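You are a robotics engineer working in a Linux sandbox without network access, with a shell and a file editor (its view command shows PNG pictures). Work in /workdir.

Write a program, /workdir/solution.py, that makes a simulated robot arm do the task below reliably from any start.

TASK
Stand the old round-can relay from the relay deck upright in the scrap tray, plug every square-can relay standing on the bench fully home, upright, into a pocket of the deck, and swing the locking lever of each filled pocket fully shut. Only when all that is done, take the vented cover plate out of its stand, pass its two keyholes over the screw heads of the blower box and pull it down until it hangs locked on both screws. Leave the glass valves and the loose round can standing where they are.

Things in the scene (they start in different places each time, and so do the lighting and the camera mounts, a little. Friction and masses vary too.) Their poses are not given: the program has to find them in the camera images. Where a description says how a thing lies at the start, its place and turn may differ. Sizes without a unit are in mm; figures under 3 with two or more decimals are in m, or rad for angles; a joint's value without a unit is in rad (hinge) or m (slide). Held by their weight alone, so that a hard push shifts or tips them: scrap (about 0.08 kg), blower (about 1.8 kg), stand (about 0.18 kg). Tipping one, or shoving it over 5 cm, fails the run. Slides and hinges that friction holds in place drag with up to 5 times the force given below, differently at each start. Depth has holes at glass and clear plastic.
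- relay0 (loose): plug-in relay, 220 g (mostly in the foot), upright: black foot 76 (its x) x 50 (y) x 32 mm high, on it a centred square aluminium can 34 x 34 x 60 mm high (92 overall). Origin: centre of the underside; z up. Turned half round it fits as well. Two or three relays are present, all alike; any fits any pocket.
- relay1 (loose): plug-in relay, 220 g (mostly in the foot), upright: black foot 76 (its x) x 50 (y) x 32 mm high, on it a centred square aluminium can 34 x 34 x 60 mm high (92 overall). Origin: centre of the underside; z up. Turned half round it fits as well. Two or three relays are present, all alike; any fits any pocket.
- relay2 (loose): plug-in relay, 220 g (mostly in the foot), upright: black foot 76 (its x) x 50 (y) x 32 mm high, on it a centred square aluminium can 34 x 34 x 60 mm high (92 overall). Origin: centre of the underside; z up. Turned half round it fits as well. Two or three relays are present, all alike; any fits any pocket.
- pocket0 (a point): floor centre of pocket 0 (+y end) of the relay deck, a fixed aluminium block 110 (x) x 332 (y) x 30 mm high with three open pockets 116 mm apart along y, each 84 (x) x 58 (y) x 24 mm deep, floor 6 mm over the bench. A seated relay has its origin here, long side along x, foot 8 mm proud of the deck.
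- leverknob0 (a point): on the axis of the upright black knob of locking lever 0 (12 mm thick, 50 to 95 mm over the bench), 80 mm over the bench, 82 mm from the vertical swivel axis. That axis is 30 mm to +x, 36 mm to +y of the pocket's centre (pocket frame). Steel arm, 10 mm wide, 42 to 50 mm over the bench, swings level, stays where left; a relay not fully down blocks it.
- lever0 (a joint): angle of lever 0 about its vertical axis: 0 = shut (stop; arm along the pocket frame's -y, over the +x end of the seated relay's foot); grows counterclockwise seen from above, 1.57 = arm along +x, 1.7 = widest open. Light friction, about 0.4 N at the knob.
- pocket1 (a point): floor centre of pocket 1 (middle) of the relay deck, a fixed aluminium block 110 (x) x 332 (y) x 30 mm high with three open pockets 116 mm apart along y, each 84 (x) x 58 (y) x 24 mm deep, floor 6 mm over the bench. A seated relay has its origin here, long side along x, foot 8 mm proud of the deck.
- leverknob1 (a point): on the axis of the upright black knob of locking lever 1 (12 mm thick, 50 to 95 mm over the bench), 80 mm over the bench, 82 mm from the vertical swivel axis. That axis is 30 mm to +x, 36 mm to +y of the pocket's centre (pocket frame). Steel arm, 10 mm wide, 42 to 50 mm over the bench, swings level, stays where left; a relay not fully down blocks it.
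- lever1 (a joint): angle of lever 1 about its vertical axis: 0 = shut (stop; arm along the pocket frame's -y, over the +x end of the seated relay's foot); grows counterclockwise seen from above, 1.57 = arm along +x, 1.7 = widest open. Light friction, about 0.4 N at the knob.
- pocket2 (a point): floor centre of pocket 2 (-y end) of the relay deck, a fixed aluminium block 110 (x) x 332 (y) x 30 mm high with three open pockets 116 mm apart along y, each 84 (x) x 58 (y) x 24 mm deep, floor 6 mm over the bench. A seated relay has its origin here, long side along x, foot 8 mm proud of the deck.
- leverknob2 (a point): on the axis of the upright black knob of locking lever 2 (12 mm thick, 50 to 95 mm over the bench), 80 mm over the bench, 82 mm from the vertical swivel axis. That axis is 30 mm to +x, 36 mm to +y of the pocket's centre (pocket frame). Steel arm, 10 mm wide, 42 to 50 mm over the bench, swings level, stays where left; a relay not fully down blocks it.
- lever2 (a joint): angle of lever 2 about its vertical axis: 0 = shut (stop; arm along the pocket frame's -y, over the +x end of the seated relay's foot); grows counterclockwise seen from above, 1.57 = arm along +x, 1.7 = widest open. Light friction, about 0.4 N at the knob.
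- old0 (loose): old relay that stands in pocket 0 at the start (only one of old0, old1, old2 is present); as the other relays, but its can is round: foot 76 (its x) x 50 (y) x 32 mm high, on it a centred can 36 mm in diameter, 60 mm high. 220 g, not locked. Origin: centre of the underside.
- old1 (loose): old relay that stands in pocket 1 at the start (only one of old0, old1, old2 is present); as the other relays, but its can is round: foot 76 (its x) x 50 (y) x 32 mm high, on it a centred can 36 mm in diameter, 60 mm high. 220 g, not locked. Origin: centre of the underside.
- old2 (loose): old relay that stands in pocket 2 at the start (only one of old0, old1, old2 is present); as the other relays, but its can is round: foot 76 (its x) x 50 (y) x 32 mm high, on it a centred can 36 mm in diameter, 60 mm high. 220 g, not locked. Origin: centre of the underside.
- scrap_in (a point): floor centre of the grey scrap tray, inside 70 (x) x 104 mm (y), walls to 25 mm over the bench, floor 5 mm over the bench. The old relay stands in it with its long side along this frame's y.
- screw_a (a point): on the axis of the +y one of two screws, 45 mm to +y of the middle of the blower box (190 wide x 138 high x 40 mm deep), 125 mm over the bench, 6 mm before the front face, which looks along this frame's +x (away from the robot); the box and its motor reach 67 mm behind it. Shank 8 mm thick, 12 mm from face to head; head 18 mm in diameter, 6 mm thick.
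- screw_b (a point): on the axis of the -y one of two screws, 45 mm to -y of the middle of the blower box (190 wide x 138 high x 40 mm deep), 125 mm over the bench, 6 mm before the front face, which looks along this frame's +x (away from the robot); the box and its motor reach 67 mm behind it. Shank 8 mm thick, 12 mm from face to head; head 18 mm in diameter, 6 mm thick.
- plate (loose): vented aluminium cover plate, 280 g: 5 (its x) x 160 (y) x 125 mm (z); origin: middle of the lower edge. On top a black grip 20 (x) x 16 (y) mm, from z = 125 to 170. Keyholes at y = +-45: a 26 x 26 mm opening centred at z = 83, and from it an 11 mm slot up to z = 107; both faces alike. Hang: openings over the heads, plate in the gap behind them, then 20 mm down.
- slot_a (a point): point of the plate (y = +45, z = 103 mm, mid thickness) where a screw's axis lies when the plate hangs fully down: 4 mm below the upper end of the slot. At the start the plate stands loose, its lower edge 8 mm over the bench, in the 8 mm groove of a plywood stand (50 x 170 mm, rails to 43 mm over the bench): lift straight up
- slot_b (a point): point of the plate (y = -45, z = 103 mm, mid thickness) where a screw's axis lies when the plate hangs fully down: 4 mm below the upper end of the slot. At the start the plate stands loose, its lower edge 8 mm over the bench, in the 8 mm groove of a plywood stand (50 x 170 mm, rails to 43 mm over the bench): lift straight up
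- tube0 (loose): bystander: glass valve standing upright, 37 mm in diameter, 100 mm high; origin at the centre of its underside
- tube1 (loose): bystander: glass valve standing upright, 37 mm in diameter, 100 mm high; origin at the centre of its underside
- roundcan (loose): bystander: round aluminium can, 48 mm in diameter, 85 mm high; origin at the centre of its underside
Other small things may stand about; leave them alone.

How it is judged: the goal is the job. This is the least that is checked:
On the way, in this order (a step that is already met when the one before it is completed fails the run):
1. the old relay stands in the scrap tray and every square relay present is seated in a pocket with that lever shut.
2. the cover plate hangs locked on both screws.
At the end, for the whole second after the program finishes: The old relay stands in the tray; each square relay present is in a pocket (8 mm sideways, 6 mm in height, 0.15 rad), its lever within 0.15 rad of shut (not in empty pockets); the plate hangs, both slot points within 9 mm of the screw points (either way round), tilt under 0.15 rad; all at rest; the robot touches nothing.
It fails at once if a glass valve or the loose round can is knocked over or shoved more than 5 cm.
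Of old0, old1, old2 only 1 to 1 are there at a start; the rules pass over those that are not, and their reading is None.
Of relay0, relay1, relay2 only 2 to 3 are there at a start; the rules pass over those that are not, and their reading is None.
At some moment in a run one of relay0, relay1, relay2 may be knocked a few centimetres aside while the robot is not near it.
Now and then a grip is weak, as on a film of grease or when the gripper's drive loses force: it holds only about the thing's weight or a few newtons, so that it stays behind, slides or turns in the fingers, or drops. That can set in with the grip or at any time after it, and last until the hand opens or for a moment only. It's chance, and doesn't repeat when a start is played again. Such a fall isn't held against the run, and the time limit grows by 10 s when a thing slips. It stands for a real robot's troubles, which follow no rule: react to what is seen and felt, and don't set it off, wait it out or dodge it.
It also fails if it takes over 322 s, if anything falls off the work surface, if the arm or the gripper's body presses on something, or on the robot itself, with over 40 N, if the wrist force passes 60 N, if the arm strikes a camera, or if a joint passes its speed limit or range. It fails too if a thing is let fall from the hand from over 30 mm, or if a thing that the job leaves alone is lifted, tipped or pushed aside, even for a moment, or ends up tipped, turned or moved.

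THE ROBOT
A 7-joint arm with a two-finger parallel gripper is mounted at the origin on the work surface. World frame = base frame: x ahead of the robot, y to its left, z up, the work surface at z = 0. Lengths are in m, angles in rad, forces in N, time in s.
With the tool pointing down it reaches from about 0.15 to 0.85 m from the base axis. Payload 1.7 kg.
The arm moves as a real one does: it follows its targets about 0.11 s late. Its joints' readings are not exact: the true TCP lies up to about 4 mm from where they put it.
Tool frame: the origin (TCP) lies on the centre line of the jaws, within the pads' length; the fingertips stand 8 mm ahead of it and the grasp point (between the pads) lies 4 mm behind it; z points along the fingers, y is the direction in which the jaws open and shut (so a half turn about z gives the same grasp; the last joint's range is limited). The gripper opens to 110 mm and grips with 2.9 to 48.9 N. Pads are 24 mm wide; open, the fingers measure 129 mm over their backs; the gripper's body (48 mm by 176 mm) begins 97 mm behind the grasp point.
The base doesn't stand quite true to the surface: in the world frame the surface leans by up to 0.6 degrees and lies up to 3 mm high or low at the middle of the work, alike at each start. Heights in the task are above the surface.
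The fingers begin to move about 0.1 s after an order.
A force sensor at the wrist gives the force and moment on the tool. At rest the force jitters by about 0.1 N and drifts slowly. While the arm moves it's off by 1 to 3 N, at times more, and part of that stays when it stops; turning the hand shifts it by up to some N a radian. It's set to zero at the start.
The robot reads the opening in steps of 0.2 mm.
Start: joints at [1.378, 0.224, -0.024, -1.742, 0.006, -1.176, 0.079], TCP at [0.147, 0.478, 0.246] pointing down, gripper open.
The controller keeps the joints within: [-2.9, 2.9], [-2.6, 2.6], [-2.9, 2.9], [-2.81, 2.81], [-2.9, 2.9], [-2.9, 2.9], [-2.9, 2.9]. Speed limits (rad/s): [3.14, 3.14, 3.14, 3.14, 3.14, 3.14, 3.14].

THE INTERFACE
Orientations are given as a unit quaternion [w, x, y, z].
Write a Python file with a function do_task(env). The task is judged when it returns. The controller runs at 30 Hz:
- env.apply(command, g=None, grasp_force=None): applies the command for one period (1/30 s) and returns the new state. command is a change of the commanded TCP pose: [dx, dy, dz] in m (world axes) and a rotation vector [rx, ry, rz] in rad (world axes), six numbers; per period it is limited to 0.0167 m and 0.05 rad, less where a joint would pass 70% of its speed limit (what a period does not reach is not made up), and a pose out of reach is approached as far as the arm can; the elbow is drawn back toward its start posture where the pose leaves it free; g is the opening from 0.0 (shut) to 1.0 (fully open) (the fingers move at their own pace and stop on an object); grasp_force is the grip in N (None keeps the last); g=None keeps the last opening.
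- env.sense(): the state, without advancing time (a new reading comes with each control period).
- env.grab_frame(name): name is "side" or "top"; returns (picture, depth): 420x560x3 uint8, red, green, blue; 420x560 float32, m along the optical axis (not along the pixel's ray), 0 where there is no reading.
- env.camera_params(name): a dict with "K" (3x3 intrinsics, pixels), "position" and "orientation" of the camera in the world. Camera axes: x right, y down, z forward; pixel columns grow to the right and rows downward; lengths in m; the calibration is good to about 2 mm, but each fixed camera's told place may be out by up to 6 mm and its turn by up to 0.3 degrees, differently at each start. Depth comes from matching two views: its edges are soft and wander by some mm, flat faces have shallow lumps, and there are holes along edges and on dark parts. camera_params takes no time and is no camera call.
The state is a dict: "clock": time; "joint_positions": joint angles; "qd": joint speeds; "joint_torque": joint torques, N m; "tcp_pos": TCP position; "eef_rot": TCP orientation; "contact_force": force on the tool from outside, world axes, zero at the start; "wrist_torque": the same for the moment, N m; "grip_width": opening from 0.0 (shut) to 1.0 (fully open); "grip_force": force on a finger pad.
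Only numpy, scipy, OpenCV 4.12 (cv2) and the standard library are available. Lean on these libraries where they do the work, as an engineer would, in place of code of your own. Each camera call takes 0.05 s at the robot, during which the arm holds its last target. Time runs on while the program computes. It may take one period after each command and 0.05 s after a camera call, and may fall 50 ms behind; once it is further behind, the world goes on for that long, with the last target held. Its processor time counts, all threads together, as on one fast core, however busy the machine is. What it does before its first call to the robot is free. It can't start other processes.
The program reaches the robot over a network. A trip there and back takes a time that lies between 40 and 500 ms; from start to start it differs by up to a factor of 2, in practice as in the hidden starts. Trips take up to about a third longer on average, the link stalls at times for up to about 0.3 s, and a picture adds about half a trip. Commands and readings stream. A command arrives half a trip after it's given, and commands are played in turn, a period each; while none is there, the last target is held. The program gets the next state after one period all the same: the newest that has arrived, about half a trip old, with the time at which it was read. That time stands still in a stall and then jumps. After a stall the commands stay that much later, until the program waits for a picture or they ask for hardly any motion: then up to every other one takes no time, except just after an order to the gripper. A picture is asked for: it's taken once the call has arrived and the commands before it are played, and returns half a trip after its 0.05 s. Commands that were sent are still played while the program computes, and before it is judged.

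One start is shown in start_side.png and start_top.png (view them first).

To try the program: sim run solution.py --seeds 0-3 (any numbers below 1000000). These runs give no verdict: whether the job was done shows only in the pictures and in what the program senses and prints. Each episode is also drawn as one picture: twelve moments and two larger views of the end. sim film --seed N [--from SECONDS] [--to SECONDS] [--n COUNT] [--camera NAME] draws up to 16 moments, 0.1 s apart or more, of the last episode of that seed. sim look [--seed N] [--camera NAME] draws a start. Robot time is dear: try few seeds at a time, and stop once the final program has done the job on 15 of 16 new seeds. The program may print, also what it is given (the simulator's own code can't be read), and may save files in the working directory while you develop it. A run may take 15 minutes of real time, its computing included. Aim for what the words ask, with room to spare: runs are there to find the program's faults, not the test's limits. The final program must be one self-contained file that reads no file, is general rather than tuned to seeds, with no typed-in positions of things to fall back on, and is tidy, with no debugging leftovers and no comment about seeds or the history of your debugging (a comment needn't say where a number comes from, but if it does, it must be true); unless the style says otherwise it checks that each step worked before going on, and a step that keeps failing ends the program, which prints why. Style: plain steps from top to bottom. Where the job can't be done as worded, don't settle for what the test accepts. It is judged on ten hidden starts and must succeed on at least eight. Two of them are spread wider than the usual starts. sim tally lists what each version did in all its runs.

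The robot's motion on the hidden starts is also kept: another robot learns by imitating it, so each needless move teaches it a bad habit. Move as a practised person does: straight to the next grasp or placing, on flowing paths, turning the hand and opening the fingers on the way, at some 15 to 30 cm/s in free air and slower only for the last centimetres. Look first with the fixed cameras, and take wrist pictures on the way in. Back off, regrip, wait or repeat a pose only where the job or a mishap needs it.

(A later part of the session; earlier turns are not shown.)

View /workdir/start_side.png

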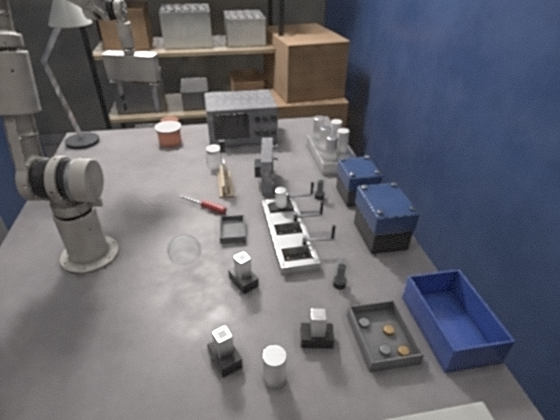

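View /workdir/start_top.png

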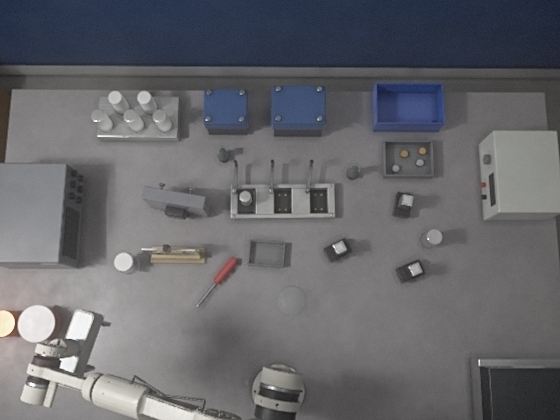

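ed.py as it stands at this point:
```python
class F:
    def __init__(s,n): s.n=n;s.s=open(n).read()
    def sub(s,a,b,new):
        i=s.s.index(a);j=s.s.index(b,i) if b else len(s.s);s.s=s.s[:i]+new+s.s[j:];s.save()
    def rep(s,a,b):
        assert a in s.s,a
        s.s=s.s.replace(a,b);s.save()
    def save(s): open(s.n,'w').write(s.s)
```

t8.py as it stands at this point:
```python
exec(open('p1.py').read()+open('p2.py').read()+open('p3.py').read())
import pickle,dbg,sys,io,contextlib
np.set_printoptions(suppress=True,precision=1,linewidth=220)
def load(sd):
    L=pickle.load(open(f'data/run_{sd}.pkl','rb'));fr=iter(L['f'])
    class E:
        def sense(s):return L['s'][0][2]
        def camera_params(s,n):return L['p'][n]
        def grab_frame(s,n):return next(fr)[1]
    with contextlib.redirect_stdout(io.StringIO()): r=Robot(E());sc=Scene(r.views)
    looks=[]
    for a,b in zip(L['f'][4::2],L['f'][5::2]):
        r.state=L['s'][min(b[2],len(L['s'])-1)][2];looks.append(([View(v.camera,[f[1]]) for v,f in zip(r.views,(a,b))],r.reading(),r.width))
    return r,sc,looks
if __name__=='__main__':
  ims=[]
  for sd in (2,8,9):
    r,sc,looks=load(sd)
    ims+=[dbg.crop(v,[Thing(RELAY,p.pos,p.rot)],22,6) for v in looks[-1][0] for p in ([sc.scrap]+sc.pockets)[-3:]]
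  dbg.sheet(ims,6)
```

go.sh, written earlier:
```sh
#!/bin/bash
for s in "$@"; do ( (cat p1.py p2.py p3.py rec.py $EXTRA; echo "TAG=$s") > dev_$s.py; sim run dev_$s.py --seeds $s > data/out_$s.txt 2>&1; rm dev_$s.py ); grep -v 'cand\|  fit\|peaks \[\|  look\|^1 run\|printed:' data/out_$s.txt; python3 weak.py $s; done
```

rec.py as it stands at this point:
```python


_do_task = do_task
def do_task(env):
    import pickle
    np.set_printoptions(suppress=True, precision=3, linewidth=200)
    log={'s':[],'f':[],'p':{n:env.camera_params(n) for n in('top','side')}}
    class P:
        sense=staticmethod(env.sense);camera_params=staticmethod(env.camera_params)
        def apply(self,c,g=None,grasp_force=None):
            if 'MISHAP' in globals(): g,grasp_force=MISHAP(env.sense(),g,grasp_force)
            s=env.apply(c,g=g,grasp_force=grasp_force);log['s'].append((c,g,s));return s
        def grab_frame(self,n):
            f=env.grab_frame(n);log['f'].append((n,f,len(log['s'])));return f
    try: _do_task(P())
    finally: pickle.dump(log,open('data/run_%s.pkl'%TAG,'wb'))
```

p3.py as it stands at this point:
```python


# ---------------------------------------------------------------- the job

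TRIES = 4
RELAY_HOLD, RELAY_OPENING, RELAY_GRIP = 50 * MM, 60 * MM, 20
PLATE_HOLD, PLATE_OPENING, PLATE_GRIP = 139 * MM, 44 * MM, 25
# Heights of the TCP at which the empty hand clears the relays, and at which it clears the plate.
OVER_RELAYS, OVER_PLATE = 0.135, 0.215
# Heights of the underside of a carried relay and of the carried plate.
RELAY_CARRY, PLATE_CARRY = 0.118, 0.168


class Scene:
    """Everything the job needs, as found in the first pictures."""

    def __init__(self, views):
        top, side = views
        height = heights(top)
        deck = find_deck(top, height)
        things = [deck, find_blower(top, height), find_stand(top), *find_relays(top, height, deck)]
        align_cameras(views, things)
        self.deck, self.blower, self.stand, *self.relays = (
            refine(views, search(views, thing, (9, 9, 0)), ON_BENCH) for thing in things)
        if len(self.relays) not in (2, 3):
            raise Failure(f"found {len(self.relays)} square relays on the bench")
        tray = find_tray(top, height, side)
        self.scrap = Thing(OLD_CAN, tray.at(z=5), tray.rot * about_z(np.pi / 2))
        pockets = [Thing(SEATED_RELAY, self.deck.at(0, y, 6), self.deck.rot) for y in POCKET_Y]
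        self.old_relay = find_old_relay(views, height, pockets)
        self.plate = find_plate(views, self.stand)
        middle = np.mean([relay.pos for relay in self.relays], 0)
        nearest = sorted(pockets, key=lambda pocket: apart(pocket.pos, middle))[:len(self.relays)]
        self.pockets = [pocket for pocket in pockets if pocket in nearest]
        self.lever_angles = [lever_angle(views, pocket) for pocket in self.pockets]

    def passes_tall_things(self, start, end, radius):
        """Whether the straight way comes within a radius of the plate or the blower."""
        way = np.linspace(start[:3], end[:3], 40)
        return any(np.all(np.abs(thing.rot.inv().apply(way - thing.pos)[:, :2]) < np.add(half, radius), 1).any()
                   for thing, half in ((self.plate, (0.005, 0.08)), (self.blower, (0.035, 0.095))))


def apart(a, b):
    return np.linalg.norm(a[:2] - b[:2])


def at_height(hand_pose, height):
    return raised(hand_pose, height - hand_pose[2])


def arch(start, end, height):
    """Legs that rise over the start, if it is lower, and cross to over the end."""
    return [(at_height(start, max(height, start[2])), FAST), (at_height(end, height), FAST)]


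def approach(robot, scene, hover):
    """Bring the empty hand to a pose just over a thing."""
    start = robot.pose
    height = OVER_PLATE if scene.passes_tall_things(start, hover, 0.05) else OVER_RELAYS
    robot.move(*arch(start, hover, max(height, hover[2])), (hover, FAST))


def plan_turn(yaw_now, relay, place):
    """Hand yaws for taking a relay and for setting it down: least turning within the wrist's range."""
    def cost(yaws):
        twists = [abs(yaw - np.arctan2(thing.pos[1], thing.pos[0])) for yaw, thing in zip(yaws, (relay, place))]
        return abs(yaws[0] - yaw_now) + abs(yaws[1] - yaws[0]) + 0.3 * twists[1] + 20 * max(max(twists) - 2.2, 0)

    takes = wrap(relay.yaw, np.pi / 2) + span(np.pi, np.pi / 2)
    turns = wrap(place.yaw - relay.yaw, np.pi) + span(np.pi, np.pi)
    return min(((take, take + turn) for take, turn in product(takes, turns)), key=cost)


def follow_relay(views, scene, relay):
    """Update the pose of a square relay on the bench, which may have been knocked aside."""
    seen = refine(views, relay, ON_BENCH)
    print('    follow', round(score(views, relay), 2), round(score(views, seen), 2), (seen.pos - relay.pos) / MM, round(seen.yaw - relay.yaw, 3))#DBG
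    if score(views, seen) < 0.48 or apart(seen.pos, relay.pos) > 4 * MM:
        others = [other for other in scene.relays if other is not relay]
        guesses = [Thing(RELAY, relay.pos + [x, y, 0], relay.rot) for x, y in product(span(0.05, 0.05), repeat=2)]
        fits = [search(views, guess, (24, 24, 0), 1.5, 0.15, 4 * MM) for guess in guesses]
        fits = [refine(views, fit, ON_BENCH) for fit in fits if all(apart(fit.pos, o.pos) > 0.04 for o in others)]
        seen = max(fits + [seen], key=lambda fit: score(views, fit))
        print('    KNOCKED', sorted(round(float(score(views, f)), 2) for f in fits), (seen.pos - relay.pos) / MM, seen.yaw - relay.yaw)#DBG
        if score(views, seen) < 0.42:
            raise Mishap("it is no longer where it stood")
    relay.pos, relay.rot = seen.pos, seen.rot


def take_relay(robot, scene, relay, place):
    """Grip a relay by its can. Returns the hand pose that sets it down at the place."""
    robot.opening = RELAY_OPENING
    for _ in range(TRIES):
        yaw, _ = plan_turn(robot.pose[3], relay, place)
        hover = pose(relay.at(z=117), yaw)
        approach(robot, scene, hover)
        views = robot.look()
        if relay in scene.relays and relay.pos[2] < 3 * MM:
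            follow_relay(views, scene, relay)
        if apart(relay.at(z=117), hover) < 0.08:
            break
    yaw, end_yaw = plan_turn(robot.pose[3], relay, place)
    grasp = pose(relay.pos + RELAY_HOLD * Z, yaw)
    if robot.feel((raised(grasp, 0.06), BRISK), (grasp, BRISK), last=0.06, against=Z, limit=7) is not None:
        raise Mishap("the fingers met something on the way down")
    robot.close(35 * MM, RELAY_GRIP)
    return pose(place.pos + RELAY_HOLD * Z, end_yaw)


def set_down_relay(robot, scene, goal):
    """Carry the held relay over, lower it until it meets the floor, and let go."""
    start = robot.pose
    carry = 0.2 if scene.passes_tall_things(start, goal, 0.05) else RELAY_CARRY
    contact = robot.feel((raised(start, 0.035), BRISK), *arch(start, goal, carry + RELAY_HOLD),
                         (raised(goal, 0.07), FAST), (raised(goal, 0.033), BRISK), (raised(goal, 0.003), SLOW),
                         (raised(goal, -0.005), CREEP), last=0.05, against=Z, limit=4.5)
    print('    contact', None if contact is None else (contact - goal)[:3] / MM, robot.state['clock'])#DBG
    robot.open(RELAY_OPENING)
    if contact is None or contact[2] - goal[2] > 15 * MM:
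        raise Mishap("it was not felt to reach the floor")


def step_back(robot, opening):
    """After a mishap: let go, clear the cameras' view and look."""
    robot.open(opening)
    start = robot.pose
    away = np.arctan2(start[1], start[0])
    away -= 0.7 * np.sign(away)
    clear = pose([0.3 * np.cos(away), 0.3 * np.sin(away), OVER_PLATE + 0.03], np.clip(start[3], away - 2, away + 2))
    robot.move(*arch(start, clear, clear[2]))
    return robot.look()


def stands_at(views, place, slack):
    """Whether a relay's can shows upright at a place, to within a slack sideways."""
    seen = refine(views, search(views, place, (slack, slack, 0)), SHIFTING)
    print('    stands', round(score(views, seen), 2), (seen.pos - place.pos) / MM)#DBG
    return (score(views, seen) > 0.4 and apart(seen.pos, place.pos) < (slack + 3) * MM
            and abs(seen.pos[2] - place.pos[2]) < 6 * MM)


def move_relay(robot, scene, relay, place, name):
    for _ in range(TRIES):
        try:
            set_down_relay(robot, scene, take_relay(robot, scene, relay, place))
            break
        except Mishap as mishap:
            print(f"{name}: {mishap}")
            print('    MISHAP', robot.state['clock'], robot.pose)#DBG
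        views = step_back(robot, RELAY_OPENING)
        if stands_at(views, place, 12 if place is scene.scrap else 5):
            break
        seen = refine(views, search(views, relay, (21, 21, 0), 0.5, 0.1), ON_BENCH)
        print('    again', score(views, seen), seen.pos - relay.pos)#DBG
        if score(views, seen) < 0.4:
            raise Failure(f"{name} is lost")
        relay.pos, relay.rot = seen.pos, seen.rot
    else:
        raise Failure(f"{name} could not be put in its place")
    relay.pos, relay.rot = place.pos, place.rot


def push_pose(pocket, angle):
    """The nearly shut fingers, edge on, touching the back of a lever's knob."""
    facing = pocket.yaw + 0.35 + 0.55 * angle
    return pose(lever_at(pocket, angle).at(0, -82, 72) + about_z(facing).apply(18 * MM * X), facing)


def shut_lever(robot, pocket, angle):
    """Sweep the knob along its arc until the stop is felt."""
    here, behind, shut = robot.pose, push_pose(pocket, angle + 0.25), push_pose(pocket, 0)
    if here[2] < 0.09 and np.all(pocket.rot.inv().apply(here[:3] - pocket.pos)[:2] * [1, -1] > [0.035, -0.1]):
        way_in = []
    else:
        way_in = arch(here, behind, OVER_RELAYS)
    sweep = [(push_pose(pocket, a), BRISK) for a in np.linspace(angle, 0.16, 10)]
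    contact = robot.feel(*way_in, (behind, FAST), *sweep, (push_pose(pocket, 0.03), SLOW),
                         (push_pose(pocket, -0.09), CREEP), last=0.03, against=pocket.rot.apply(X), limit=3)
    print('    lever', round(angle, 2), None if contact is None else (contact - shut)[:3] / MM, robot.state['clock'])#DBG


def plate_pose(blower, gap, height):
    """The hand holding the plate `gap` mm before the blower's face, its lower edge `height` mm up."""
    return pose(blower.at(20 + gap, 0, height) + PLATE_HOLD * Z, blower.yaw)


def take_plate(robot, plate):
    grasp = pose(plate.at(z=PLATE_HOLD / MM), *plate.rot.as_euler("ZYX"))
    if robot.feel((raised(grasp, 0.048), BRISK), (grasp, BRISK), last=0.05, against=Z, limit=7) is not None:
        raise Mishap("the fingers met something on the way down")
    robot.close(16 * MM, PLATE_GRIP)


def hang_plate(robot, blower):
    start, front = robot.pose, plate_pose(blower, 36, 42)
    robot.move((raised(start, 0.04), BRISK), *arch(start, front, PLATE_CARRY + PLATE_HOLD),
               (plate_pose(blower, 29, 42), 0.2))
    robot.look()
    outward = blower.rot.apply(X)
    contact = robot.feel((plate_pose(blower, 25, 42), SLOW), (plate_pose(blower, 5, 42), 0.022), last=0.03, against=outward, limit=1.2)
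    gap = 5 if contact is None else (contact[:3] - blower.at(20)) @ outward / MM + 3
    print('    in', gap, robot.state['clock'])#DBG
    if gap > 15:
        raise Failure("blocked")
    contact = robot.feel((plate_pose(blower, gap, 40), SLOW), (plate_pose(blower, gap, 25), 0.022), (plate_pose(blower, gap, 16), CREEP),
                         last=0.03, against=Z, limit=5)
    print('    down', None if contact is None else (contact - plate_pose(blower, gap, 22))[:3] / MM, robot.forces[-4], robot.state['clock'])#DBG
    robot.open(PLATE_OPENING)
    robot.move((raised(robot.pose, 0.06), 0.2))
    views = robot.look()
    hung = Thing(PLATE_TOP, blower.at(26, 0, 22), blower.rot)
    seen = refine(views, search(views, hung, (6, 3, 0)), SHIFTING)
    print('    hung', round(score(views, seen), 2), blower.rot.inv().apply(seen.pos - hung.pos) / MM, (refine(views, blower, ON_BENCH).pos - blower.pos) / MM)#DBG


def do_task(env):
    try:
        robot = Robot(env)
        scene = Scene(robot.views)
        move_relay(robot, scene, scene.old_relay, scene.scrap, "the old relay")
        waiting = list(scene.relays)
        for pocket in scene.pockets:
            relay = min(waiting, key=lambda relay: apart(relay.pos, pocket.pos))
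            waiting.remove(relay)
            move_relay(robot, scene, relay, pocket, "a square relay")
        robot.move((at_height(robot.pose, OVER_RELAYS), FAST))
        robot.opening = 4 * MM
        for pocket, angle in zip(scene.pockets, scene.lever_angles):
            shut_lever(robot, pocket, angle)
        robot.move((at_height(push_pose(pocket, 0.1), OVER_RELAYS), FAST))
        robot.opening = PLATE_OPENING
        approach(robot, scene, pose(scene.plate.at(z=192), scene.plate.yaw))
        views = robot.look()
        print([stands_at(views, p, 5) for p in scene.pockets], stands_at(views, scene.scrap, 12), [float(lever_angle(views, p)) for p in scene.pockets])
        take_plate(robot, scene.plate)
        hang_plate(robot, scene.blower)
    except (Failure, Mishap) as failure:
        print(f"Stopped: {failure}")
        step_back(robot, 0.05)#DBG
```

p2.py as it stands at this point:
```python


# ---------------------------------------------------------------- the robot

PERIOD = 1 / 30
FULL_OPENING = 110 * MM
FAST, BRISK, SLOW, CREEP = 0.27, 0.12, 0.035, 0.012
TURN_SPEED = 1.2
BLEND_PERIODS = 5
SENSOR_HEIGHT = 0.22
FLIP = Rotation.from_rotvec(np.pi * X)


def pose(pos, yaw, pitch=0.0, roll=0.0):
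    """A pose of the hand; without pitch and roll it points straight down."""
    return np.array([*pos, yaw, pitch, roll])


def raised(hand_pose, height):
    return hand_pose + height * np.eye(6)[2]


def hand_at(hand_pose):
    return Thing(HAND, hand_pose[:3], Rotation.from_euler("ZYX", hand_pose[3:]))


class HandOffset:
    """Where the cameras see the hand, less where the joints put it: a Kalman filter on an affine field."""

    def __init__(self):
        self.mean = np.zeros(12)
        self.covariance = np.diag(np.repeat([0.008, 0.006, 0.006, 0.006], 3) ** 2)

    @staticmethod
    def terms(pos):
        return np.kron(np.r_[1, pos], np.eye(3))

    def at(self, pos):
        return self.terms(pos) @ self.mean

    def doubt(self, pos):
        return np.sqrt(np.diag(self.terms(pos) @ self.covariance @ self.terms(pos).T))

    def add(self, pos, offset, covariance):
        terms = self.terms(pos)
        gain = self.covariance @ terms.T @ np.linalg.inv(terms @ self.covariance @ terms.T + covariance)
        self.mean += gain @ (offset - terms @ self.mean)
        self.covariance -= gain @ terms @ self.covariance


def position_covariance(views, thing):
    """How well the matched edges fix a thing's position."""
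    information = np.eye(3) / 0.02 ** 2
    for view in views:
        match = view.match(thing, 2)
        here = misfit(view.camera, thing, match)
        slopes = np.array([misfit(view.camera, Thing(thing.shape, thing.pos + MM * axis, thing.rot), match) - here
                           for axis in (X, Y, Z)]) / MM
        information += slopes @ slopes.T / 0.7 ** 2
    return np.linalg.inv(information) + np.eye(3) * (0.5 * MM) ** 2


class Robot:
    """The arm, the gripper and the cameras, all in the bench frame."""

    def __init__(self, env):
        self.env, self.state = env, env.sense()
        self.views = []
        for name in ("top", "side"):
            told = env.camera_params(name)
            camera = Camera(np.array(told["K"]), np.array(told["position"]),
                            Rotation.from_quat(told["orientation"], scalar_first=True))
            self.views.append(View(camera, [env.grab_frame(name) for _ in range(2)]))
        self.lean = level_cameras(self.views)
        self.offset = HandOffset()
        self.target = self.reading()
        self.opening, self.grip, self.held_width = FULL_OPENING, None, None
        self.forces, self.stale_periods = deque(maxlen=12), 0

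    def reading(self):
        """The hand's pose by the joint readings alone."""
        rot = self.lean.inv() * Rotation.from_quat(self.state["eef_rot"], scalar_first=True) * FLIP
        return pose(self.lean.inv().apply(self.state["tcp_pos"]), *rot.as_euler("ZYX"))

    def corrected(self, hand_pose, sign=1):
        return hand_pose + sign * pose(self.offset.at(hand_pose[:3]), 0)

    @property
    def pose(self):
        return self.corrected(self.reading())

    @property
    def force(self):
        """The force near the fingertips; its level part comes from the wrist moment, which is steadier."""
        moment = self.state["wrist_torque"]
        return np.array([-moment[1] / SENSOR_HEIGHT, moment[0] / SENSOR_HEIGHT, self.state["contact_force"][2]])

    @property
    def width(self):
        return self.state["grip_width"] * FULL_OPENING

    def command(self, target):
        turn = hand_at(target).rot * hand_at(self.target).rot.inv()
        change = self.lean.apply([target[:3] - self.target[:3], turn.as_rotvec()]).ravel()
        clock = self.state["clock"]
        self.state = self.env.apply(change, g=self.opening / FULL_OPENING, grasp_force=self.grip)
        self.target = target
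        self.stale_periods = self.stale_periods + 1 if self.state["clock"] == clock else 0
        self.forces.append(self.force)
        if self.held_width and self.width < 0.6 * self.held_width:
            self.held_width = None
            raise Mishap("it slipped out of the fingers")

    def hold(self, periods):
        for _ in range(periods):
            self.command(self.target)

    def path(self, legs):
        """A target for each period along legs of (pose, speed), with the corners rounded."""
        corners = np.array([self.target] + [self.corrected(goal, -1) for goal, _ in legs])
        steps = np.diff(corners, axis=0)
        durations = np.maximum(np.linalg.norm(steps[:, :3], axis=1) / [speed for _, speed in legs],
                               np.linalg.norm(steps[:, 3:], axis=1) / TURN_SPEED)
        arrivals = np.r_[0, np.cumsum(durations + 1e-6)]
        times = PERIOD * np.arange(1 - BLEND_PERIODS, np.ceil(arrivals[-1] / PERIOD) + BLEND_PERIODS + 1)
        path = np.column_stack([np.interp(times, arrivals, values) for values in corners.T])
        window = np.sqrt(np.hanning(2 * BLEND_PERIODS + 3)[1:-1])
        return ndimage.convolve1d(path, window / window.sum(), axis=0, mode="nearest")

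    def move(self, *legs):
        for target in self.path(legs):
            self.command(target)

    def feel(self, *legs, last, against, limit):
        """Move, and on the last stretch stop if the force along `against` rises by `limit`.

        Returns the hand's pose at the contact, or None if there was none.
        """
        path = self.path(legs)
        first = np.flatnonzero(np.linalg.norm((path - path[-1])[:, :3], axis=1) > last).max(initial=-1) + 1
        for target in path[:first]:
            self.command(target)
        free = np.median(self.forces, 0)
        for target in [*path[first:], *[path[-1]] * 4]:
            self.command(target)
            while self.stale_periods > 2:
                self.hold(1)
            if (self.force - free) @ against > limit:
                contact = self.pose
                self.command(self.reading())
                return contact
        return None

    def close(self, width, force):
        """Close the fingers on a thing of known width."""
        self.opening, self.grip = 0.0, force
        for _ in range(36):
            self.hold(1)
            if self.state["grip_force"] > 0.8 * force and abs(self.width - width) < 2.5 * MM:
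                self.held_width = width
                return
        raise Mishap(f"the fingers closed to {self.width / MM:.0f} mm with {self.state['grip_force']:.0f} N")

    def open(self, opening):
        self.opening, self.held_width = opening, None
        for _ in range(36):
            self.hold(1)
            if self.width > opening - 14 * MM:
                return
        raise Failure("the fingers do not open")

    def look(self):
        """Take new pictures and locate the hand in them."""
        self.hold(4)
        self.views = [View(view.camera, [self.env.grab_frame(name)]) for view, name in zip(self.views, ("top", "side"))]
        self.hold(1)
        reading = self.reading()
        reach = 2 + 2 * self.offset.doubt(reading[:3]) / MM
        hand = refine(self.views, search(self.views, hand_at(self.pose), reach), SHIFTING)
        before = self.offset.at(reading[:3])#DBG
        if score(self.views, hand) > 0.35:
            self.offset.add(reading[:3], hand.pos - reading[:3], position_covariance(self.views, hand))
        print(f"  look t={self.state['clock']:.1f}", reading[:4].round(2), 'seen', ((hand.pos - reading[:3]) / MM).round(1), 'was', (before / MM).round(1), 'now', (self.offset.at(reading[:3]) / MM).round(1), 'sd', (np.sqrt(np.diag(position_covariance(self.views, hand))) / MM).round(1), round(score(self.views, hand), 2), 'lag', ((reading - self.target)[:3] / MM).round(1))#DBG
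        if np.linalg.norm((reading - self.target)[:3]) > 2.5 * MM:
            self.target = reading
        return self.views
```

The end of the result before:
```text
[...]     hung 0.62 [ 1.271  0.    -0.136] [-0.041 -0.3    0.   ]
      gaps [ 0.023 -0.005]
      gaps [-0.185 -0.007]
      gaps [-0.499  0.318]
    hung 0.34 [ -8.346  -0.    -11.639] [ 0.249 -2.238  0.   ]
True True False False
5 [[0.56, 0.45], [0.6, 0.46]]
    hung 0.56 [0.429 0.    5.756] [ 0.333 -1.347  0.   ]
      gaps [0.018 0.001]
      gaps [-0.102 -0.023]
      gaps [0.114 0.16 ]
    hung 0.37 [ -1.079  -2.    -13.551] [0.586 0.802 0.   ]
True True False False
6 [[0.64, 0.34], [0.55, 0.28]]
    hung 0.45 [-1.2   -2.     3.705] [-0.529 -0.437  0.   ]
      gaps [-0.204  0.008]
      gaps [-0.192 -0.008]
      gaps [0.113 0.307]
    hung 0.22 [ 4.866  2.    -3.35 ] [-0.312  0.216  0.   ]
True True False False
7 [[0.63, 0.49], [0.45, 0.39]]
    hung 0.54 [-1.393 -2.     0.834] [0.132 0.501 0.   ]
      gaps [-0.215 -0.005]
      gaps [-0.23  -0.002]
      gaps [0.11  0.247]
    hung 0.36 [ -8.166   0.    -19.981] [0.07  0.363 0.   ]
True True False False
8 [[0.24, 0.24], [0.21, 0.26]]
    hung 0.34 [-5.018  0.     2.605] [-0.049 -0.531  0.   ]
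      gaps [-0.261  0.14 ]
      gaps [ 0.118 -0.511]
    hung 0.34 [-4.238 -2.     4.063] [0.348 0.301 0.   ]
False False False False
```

```bash
cd /workdir; export OMP_NUM_THREADS=1; python3 - <<'E'
from ed import F
f=F('p3.py')
f.sub('def pull_plate_down','def do_task','''def pull_plate_down(robot, blower, entered):
    """Lower the plate 20 mm. Returns whether the ends of its slots were felt on the screws."""
    along = blower.rot.apply(Y)
    for _ in range(3):
        contact = robot.feel((raised(entered, -0.002), SLOW), (raised(entered, -0.018), GENTLE),
                             (raised(entered, -0.027), CREEP), last=0.024, against=Z, limit=4)
        print('    down', None if contact is None else (contact - entered)[:3] / MM, robot.state['clock'])#DBG
        if contact is None or contact[2] < entered[2] - 16 * MM:
            return contact is not None
        # The shanks have met the corners of the slots, which push the plate toward the slots' middle.
        push = tip_force(robot.contact_wrench()) @ along
        print('    side', push)#DBG
        entered = entered + pose(2 * MM * np.sign(push) * along, 0)
    return False


def make_sure_of_plate(robot, blower, plate):
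    """Touch the top edge of a plate that is on the screws, and pull it down if it is high."""
    touching = pose([*plate.pos[:2], HUNG_HEIGHT + 125 * MM + FINGERTIP], blower.yaw)
    contact = robot.feel((raised(touching, 0.06), BRISK), (raised(touching, 0.02), SLOW), (raised(touching, -0.005), CREEP),
                         last=0.06, against=Z, limit=3)
    if contact is None:
        raise Failure("the plate is not felt on the screws")
    print('    edge', (contact - touching)[2] / MM)#DBG
    if contact[2] < touching[2] + 3 * MM:
        return True
    robot.move((raised(contact, PLATE_HOLD - 125 * MM - FINGERTIP), SLOW))
    robot.close(16 * MM, PLATE_GRIP)
    return pull_plate_down(robot, blower, pose(blower.at(26, 0, 42) + PLATE_HOLD * Z, blower.yaw))


def find_hung_plate(views, blower):
    """The plate if it shows on the screws, else None."""
    hung = Thing(HUNG_PLATE, blower.at(26) + HUNG_HEIGHT * Z, blower.rot)
    seen = refine(views, search(views, hung, (4, 2, 10), step=2 * MM), [0, 2])
    print('    hung', round(score(views, seen), 2), hung.local(seen.pos) / MM, (refine(views, blower, ON_BENCH).pos - blower.pos) / MM)#DBG
    there = apart(seen.pos, hung.pos) < 8 * MM and score(views, seen) > 0.35 and is_solid(views, seen.at(z=160))
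    return seen if there else None


def hang_plate(robot, scene):
    plate, blower, hung, locked = scene.plate, scene.blower, None, False
    for _ in range(TRIES):
        try:
            if hung:
                locked = make_sure_of_plate(robot, blower, hung)
            else:
                take_plate(robot, plate)
                locked = pull_plate_down(robot, blower, pass_over_screws(robot, blower))
        except Mishap as mishap:
            print(f"Trouble with the plate: {mishap}")
        robot.open(PLATE_OPENING)
        robot.move((at_height(robot.pose, max(robot.pose[2], OVER_PLATE + 0.01)), 0.2))
        views = robot.look()
        hung = find_hung_plate(views, blower)
        if not hung:
            plate = find_plate(views, scene.stand, span(0.08, 0.04))
            print('    plate again', round(score(views, plate), 2), plate.tilt, scene.stand.local(plate.pos))#DBG
            if is_solid(views, plate.at(z=150)):
                continue
            hung = find_hung_plate(step_back(robot), blower)
        if not hung:
            raise Failure("the plate is neither on the screws nor in its stand")
        if locked:
            return
    raise Failure("the plate could not be hung")


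''')
f.rep("RELAY_CARRY, PLATE_CARRY = 0.118, 0.168","RELAY_CARRY, PLATE_CARRY, HUNG_HEIGHT = 0.118, 0.168, 0.022")
f.rep("of a carried relay and of the carried plate.","of a carried relay, of the carried plate and of the hung plate.")
F('p2.py').rep("FULL_OPENING = 110 * MM","FULL_OPENING, FINGERTIP = 110 * MM, 8 * MM")
F('rec.py').rep("log['f'].append((n,f,len(log['s'])))","len(log['f'])<34 and log['f'].append((n,f,len(log['s'])))")
E
sed -i "s/'cand/'gaps\\\\|cand/" go.sh
cat > aim.py <<'E'
_sd,_pd,_tp=set_down_relay,pull_plate_down,take_plate
_e=iter([(0,0),(.0065,0),(0,-.0065),(-.006,.005)]+[(0,0)]*9)
def set_down_relay(robot,scene,goal): _sd(robot,scene,goal+pose([*next(_e),0],0))
_p=iter([.0033]+[0]*9)
def pull_plate_down(robot,blower,e): return _pd(robot,blower,e+pose(blower.rot.apply(Y*next(_p)),0))
_h=iter([0,10]+[0]*9);_m={'n':0}
def take_plate(robot,plate):
    _tp(robot,plate.moved([0,0,next(_h)*MM,0,0,0]));_m['n']+=1;_m['t']=robot.state['clock']
def MISHAP(s,g,f):
    if _m['n']==1 and g==0 and .3<s['clock']-_m['t']<.7: return .19,f
    return g,f
E
EXTRA=aim.py ./go.sh 4; EXTRA=drop.py ./go.sh 9
```

```text
seed 4: ran (76.0 s, 1.59 s of it while the program computed)
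  peaks (forces smoothed over 0.04 s; joint_speed as a share of its limit): {'wrist_N': 43.69, 'joint_speed': 0.46}
    Trouble with the old relay: it slipped out of the fingers
        MISHAP 7.5167 [ 0.576  0.     0.118  1.472 -0.001  0.001]
        again 0.53 [-1.793 -3.982  0.   ]
        contact [0.173 0.14  0.454] 15.1667
        follow 0.6 [-0.646  0.342  0.   ] 0.026
        contact [ 0.501  0.207 23.519] 21.8417
        catch [-16.254 -19.912   0.   ] [-0.596  2.907 14.375  0.465  0.41  -0.037]
        contact [ 0.49   0.267 21.048] 23.175
        catch [ -5.622 -23.838   0.   ] [-1.47   4.475 15.716  0.755  0.492 -0.074]
        contact [ 0.403  0.202 18.297] 24.5083
        catch [ -6.634 -38.234   0.   ] [-1.692  5.635 13.976  0.886  0.568 -0.077]
        contact [ 0.42   0.278 15.429] 25.875
        catch [-14.154 -29.349   0.   ] [-1.408  5.421 13.373  0.983  0.579 -0.098]
        contact [ 0.008  0.741 12.264] 27.2083
        follow 0.42 [ 2.231 -0.886  0.   ] -0.084
        KNOCKED [(0.42, array([ 2., -1.,  0.])), (0.42, array([ 2., -1.,  0.])), (0.35, array([ 13., -23.,   0.]))]
        contact [ 0.326 -1.24  22.752] 34.8167
        catch [16.07  24.906  0.   ] [-5.344 -1.413 28.404  0.306  0.812  0.189]
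        contact [ 1.659 -0.352 21.117] 36.15
        catch [-41.188 -11.837   0.   ] [ 3.216  0.123 10.231 -0.048 -0.373 -0.003]
        contact [ 0.685 -0.071 17.344] 37.6833
        catch [-38.23   -0.525   0.   ] [ 3.389  0.222  9.967  0.088 -0.468 -0.019]
        contact [ 0.611 -0.056 12.363] 39.25
        follow 0.61 [-0.584  0.129  0.   ] -0.036
        contact [ 0.138  0.017 -0.217] 47.075
        lever 1.52 [26.83   4.303  0.077] 50.475
    Trouble with a lever: its stop was not felt where it should be
        lever 1.32 [ 0.376 -0.534  0.474] 52.975
        lever 1.44 [-0.039  0.196  0.56 ] 55.9083
        stands 0.74 [  0.955 -10.27   -3.289]
        stands 0.51 [-3.495  2.654  6.183]
        stands 0.58 [8.401 4.416 8.588]
        stands 0.74 [0.088 0.646 0.626]
        lever 0.36 [25.88   6.538 -2.135] 61.6583
    Trouble with a lever: its stop was not felt where it should be
        stands 0.73 [  1.    -10.286  -3.341]
        stands 0.52 [-2.485 10.117  0.147]
        stands 0.74 [  0.964 -10.238  -3.19 ]
        stands 0.48 [-3.449  2.17   7.491]
        stands 0.55 [7.126 4.843 9.556]
        stands 0.74 [-0.032  0.442  0.749]
        lever 0.36 [25.057  6.489 -3.055] 69.4417
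    Trouble with a lever: its stop was not felt where it should be
        stands 0.73 [  0.996 -10.297  -3.301]
        stands 0.51 [-2.395  9.72   0.744]
        stands 0.74 [  0.954 -10.298  -3.175]
        stands 0.49 [-2.692  9.487  1.75 ]
    Stopped: a relay is not where it was put
seed 4 drawn, picture: /workdir/pics/film_29_4.png
    WEAK 15 [(6.98, 7.5), (7.02, 5.4), (7.05, 5.0), (7.08, 4.9), (7.12, 4.9), (7.15, 4.8)] (7.45, 4.8)
seed 9: ran (74.91 s, 5.62 s of it while the program computed)
  peaks (forces smoothed over 0.04 s; joint_speed as a share of its limit): {'wrist_N': 25.13, 'joint_speed': 0.7}
    Trouble with the old relay: it slipped out of the fingers
        MISHAP 8.9 [ 0.448  0.105  0.141 -0.029 -0.008  0.002]
        again 0.45 [ 1.36  -3.457  0.   ]
        stands 0.45 [-20.158  -6.81    5.099]
        stands 0.27 [-4.449 12.213 -0.349]
        FALLEN 242 0.5 [0.466 0.074 0.048] [0.722 0.669 0.179] [-0.917  0.357  0.179]
    Trouble with the old relay: the fingers met something on the way down
        MISHAP 18.7833 [ 0.405  0.1    0.062  0.215 -0.353 -0.881]
        again 0.4 [-2.095 -5.764  2.62 ]
        stands 0.24 [-4.529 11.658 -2.858]
        stands 0.27 [-7.502  8.397 -0.779]
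        FALLEN 228 0.48 [0.464 0.104 0.039] [0.247 0.948 0.202] [-0.94  -0.274  0.202]
        contact [ 0.424 -0.134 25.228] 32.85
        catch [-11.781 105.345   0.   ] [ 1.138 -2.125  6.683  0.166 -0.158 -0.069]
        contact [ 0.747 -0.142 21.761] 34.2167
        catch [14.349 93.826  0.   ] [ 0.548 -1.862  6.608  0.159 -0.19  -0.104]
        contact [ 0.994 -0.343 17.2  ] 35.6167
        catch [-2.752 95.534  0.   ] [ 1.594 -1.22   6.337  0.298 -0.34  -0.138]
        contact [ 0.864 -0.224 12.486] 37.2167
        again 0.41 [ 1.389 -4.719  0.073]
        stands 0.53 [-5.945 10.813 -8.096]
        stands 0.27 [-12.372  17.566  -2.849]
        FALLEN 229 0.8 [ 0.545 -0.304  0.001] [-0.024 -0.008  1.   ] [-0.022  0.012  1.   ]
    Trouble with the old relay: it slipped out of the fingers
        MISHAP 49.1 [ 0.501 -0.12   0.175  0.398 -0.003 -0.009]
        again 0.1 [-2.329 -3.878 -0.002]
        stands 0.27 [-16.358  17.228   0.242]
        stands 0.27 [-11.536  17.386  -3.598]
        FALLEN 233 0.52 [ 0.523 -0.197  0.022] [-0.019  0.959  0.281] [-0.88  -0.383  0.281]
        contact [ 0.13  -4.551 68.739] 62.2917
        catch [-200.352   -0.411    0.   ] [ 7.024  2.632 28.279  0.264  3.896 -0.371]
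        contact [ 0.057  0.503 64.132] 63.7583
        catch [-213.527    0.341    0.   ] [ 7.073  0.99  22.012 -0.062  2.922 -0.091]
        contact [ 0.389  0.517 62.379] 65.0917
        catch [-213.739    3.62     0.   ] [ 6.661  1.263 21.472  0.084  2.919 -0.225]
        contact [ 0.114  0.594 60.038] 66.4917
        catch [-209.196   -2.551    0.   ] [ 6.862  1.982 22.922  0.114  3.065 -0.278]
        contact [ 0.017  0.346 55.008] 67.925
        catch [-207.03    -8.092    0.   ] [ 5.26   1.516 17.872 -0.015  2.367 -0.118]
    Trouble with the old relay: it was not felt to reach the floor
        MISHAP 68.9917 [ 0.462  0.112  0.131 -0.035  0.901 -0.002]
        again 0.16 [0.953 2.623 5.376]
        stands 0.29 [-13.779 -14.397   0.47 ]
        stands 0.19 [-2.697 12.875 -4.443]
        FALLEN 231 0.53 [0.406 0.118 0.042] [-0.413  0.91   0.035] [ 0.288 -0.957  0.035]
    Stopped: the old relay could not be put in its place
seed 9 drawn, picture: /workdir/pics/film_30_9.png
    WEAK 2 [(29.05, 15.0), (29.18, 15.0)] (29.18, 15.0)
```

```bash
cd /workdir; export OMP_NUM_THREADS=1; python3 - <<'E'
from ed import F
f=F('p1.py')
f.rep("def new_points(views, first_views, relay, others)","def new_points(views, first_views, relay, others, lost_at)")
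f.rep("def find_fallen_relay(views, first_views, relay, others)","def find_fallen_relay(views, first_views, relay, others, lost_at)")
f.rep("= new_points(views, first_views, relay, others)","= new_points(views, first_views, relay, others, lost_at)")
f.rep("new &= np.all(np.abs(cloud - [0.5, 0, 0.07]) < [0.33, 0.65, 0.06], -1)","new &= (apart(cloud, lost_at) < 0.22) & (cloud[..., 2] > 0.01) & (cloud[..., 2] < 0.13)")
f=F('p2.py')
f.rep("self.opening, self.grip, self.held_width = FULL_OPENING, None, None\n        self.next_opening = None","self.opening, self.next_opening, self.grip = FULL_OPENING, None, None\n        self.held_width, self.taken_at = None, None")
f.rep("self.held_width = width\n","self.held_width, self.taken_at = width, self.target\n")
f.sub("        if self.held_width and","    def hold",'''        if self.held_width:
            self.check_grip()

    def check_grip(self):
        """Notice a lost thing, and put back one whose grip goes slack as it is lifted."""
        if self.width < 0.6 * self.held_width:
            self.held_width = None
            raise Mishap("it slipped out of the fingers")
        if self.taken_at is None or self.target[2] > self.taken_at[2] + 0.03:
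            self.taken_at = None
        elif self.state["grip_force"] < 0.5 * self.grip:
            self.held_width = None
            self.move((self.corrected(self.taken_at), SLOW))
            raise Mishap("the grip went slack")

''')
f=F('p3.py')
f.rep(" + 8 * abs(jaw_slope)\n","\n        cost += abs(jaw_slope) * (8 if relay.tilt > 0.6 else -5)\n")
f.rep("""    A relay that leans or lies is gripped at a slant, which shares the hand's lean between the two poses.
""","""    The jaws close along a slight lean, which squares the relay up. One on its side is gripped at a slant,
    which shares the quarter turn between the two poses.
""")
f.rep("if relay.tilt > 0.1 else [0]","if relay.tilt > 0.6 else [0]")
f.sub("    for _ in range(TRIES):\n        contact = robot.feel(*legs","def move_relay",'''    for attempt in range(3):
        contact = robot.feel(*legs, (raised(goal, 0.003), SLOW), (raised(goal, -0.005), CREEP),
                             last=0.07, against=Z, limit=4.5)
        print('    contact', None if contact is None else (contact - goal)[:3] / MM, robot.state['clock'])#DBG
        short = np.inf if contact is None else contact[2] - goal[2]
        nudge = rim_nudge(robot, place) if 15 * MM < short < np.inf and attempt < 2 else None
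        if nudge is None:
            break
        goal = goal + pose(nudge, 0)
        robot.move((raised(contact, 0.006), SLOW), (at_height(goal, contact[2] + 0.006), SLOW))
        legs = []
    robot.open(RELAY_OPENING)
    if short > 3.5 * MM:
        raise Mishap("it was not felt to reach the floor")


def rim_nudge(robot, place):
    """The shift that frees a foot caught on a rim, or None if the wrist moment shows that it stands flat."""
    wrench = robot.contact_wrench()
    borne_at = (SENSOR_HEIGHT * tip_force(wrench) - (SENSOR_HEIGHT + RELAY_HOLD) * wrench[:3]) / wrench[2]
    toward_edge = place.rot.inv().apply(borne_at)[:2] / [38 * MM, 25 * MM]
    print('    catch', toward_edge, wrench)#DBG
    axis = np.argmax(np.abs(toward_edge))
    if abs(toward_edge[axis]) < 0.4:
        return None
    away = -np.sign(toward_edge[axis]) * place.rot.apply(np.eye(3)[axis])
    # Across the jaws the catch also swings the foot toward the rim, so the shift is longer that way.
    return away * MM * (5 + 4 * abs(away @ hand_at(robot.pose).rot.apply(X)))


def lid_is_low(robot, relay, place):
    """Press on a relay's lid with the shut fingers. Returns whether the relay stands on the floor of the place."""
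    touching = pose([*relay.pos[:2], place.at(z=92)[2] + FINGERTIP], robot.pose[3])
    robot.opening = 4 * MM
    robot.move((at_height(touching, OVER_RELAYS + 0.01), BRISK))
    contact = robot.feel((raised(touching, 0.02), SLOW), (raised(touching, -0.005), CREEP), last=0.05, against=Z, limit=4)
    print('    lid', None if contact is None else (contact - touching)[2] / MM)#DBG
    robot.move((at_height(touching, OVER_RELAYS), BRISK))
    return contact is not None and contact[2] < touching[2] + 3 * MM


def find_relay_again(robot, scene, relay, place):
    """After a mishap, update the relay's pose. Returns True if it has ended up in its place."""
    robot.open(RELAY_OPENING)
    lost_at = robot.pose
    robot.move((at_height(lost_at, max(lost_at[2], OVER_RELAYS + 0.01)), BRISK))
    views = robot.look()
    if apart(lost_at, place.pos) < 0.08:
        placed = can_at(views, place)
        if placed and lid_is_low(robot, placed, place):
            return True
    seen = refine(views, search(views, relay, (6, 6, 0), 0.16), ON_BENCH)
    print('    again', round(score(views, seen), 2), (seen.pos - relay.pos) / MM)#DBG
    if relay.tilt > 0.1 or score(views, seen) < 0.42 or not is_solid(views, seen.at(z=90)):
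        seen = find_fallen_relay(step_back(robot), scene.first_views, relay, scene.other_relays(relay), lost_at)
    relay.pos, relay.rot = seen.pos, seen.rot
    return False


''')
f.rep("def set_down_relay(robot, scene, goal)","def set_down_relay(robot, scene, place, goal)")
f.sub("            if relay.tilt < 0.8 or","        except Mishap",'''            within_reach = relay.tilt < 0.8 or max(map(strain, plan_grip(robot, scene, relay, place))) < 0.03
            next_place = place if within_reach else swung_round(relay)
            goal = take_relay(robot, scene, relay, next_place)
            set_down_relay(robot, scene, next_place, goal)
            if within_reach:
                break
''')
f.rep("return can_stands_at(views, scene.scrap, 13) and all(can_stands_at(views, pocket, 5) for pocket in scene.pockets)","return all(can_at(views, place) for place in (scene.scrap, *scene.pockets))")
F('p1.py').sub('def can_stands_at',None,'''def can_at(views, place):
    """The relay whose can both edges and depth show in a pocket or in the tray, or None."""
    slack = 13 if place.shape is OLD_CAN else 5
    seen = refine(views, search(views, place, (slack, slack, 0)), SHIFTING)
    print('    stands', round(score(views, seen), 2), place.local(seen.pos) / MM)#DBG
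    close = np.all(np.abs(place.local(seen.pos)) < MM * np.array([slack + 5, slack + 5, 12]))
    return seen if close and score(views, seen) > 0.4 and is_solid(views, seen.at(z=90)) else None
''')
F('aim.py').rep("(robot,scene,goal): _sd(robot,scene,","(robot,scene,p,goal): _sd(robot,scene,p,")
E
cat > t10.py <<'E'
from t8 import *
np.set_printoptions(precision=3)
r,sc,looks=load(9);ims=[]
for (v,p,w),(_,q,_) in zip(looks[1:],looks):
    if p[2]>.23:
        t=find_fallen_relay(v,sc.first_views,sc.old_relay,sc.relays,q);ims+=[dbg.crop(x,[t],30,6) for x in v]
dbg.sheet(ims,4)
E
python3 t10.py; EXTRA=aim.py ./go.sh 4
```

View /workdir/o.png

```text
    FALLEN 242 0.5 [0.466 0.074 0.048] [0.722 0.669 0.179] [-0.917  0.357  0.179]
    FALLEN 222 0.5 [0.462 0.106 0.034] [0.201 0.919 0.34 ] [-0.901 -0.269  0.34 ]
    FALLEN 219 0.62 [0.42  0.12  0.041] [-0.406  0.912  0.053] [ 0.38  -0.923  0.053]
    FALLEN 233 0.52 [ 0.523 -0.197  0.022] [-0.019  0.959  0.281] [-0.88  -0.383  0.281]
seed 4: ran (105.12 s, 5.93 s of it while the program computed)
  peaks (forces smoothed over 0.04 s; joint_speed as a share of its limit): {'wrist_N': 25.83, 'joint_speed': 0.47}
        contact [0.147 0.099 0.659] 10.7167
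        follow 0.59 [-0.769  1.303  0.   ] 0.042
        contact [ 0.437 -0.027 23.345] 17.3583
        catch [0.743 0.121] [-4.05   0.757 23.629  0.195  0.342  0.032]
        contact [ 0.178  0.038 -0.07 ] 19.6917
        follow 0.43 [ 2.47  -1.084  0.   ] -0.082
        KNOCKED [(0.43, array([ 2., -1.,  0.])), (0.43, array([ 2., -1.,  0.])), (0.33, array([ 12., -23.,   0.]))]
        contact [ 0.702 -0.128 23.028] 27.2083
        catch [-0.114 -0.705] [-1.81   1.823 25.399  0.021  0.606  0.023]
        contact [ 0.03  -0.03  -1.032] 29.6417
        follow 0.61 [-0.651 -0.017  0.   ] -0.043
        contact [ 0.697 -0.33  23.614] 36.15
        catch [0.129 0.611] [-4.652  2.832 30.527  1.158  0.968 -0.006]
        contact [ 0.765 -0.214 22.435] 37.75
        catch [-0.646 -0.095] [ 1.935  0.381  9.529  0.096 -0.249 -0.019]
        contact [ 0.453 -0.045 15.933] 39.5833
    Trouble with a square relay: it was not felt to reach the floor
        MISHAP 40.0833 [ 0.554 -0.232  0.071 -0.099 -0.001 -0.   ]
        stands 0.47 [0.737 3.292 8.123]
        again 0.07 [-2.589 -0.9    0.   ]
        FALLEN 243 0.68 [ 0.54  -0.224  0.021] [-0.26   0.071  0.963] [ 0.267 -0.035  0.963]
    Trouble with a square relay: the fingers closed to 39 mm with 15 N
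        MISHAP 51.5667 [ 0.553 -0.227  0.069  0.145  0.262  0.071]
        stands 0.45 [ 5.794 -5.309 -1.832]
        lid 13.576661225358526
        again 0.57 [-0.692  0.336  0.204]
        FALLEN 248 0.68 [ 0.539 -0.223  0.02 ] [-0.274  0.051  0.96 ] [ 0.279 -0.009  0.96 ]
    Trouble with a square relay: the fingers closed to 40 mm with 15 N
        MISHAP 66.05 [ 0.554 -0.227  0.068  0.155  0.275  0.048]
        stands 0.48 [-3.382 -5.508 -1.343]
        lid 13.357451449366245
        again 0.61 [-0.058 -0.343  0.014]
        FALLEN 215 0.69 [ 0.541 -0.223  0.02 ] [-0.256  0.049  0.965] [ 0.26  -0.008  0.965]
    Trouble with a square relay: the fingers closed to 40 mm with 14 N
        MISHAP 80.7083 [ 0.554 -0.227  0.068  0.163  0.257  0.046]
        stands 0.49 [-4.334 -5.414 -2.43 ]
        lid 13.313509941765444
        again 0.57 [-1.554  0.367  0.428]
        FALLEN 240 0.67 [ 0.539 -0.223  0.02 ] [-0.277  0.052  0.959] [ 0.282 -0.007  0.959]
    Trouble with a square relay: the fingers closed to 40 mm with 15 N
        MISHAP 95.1417 [ 0.554 -0.227  0.068  0.166  0.279  0.05 ]
        stands 0.5 [-3.414 -5.208  0.271]
        lid 13.213334317298223
        again 0.59 [ 1.169  0.17  -0.343]
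        FALLEN 248 0.69 [ 0.541 -0.224  0.02 ] [-0.253  0.044  0.967] [ 0.256 -0.004  0.967]
    Stopped: a square relay could not be put in its place
seed 4 drawn, picture: /workdir/pics/film_31_4.png
    WEAK 32 [(50.77, 14.9), (50.8, 15.0), (65.25, 14.9), (65.28, 14.9), (79.91, 14.1), (79.94, 14.2)] (94.41, 15.0)
```

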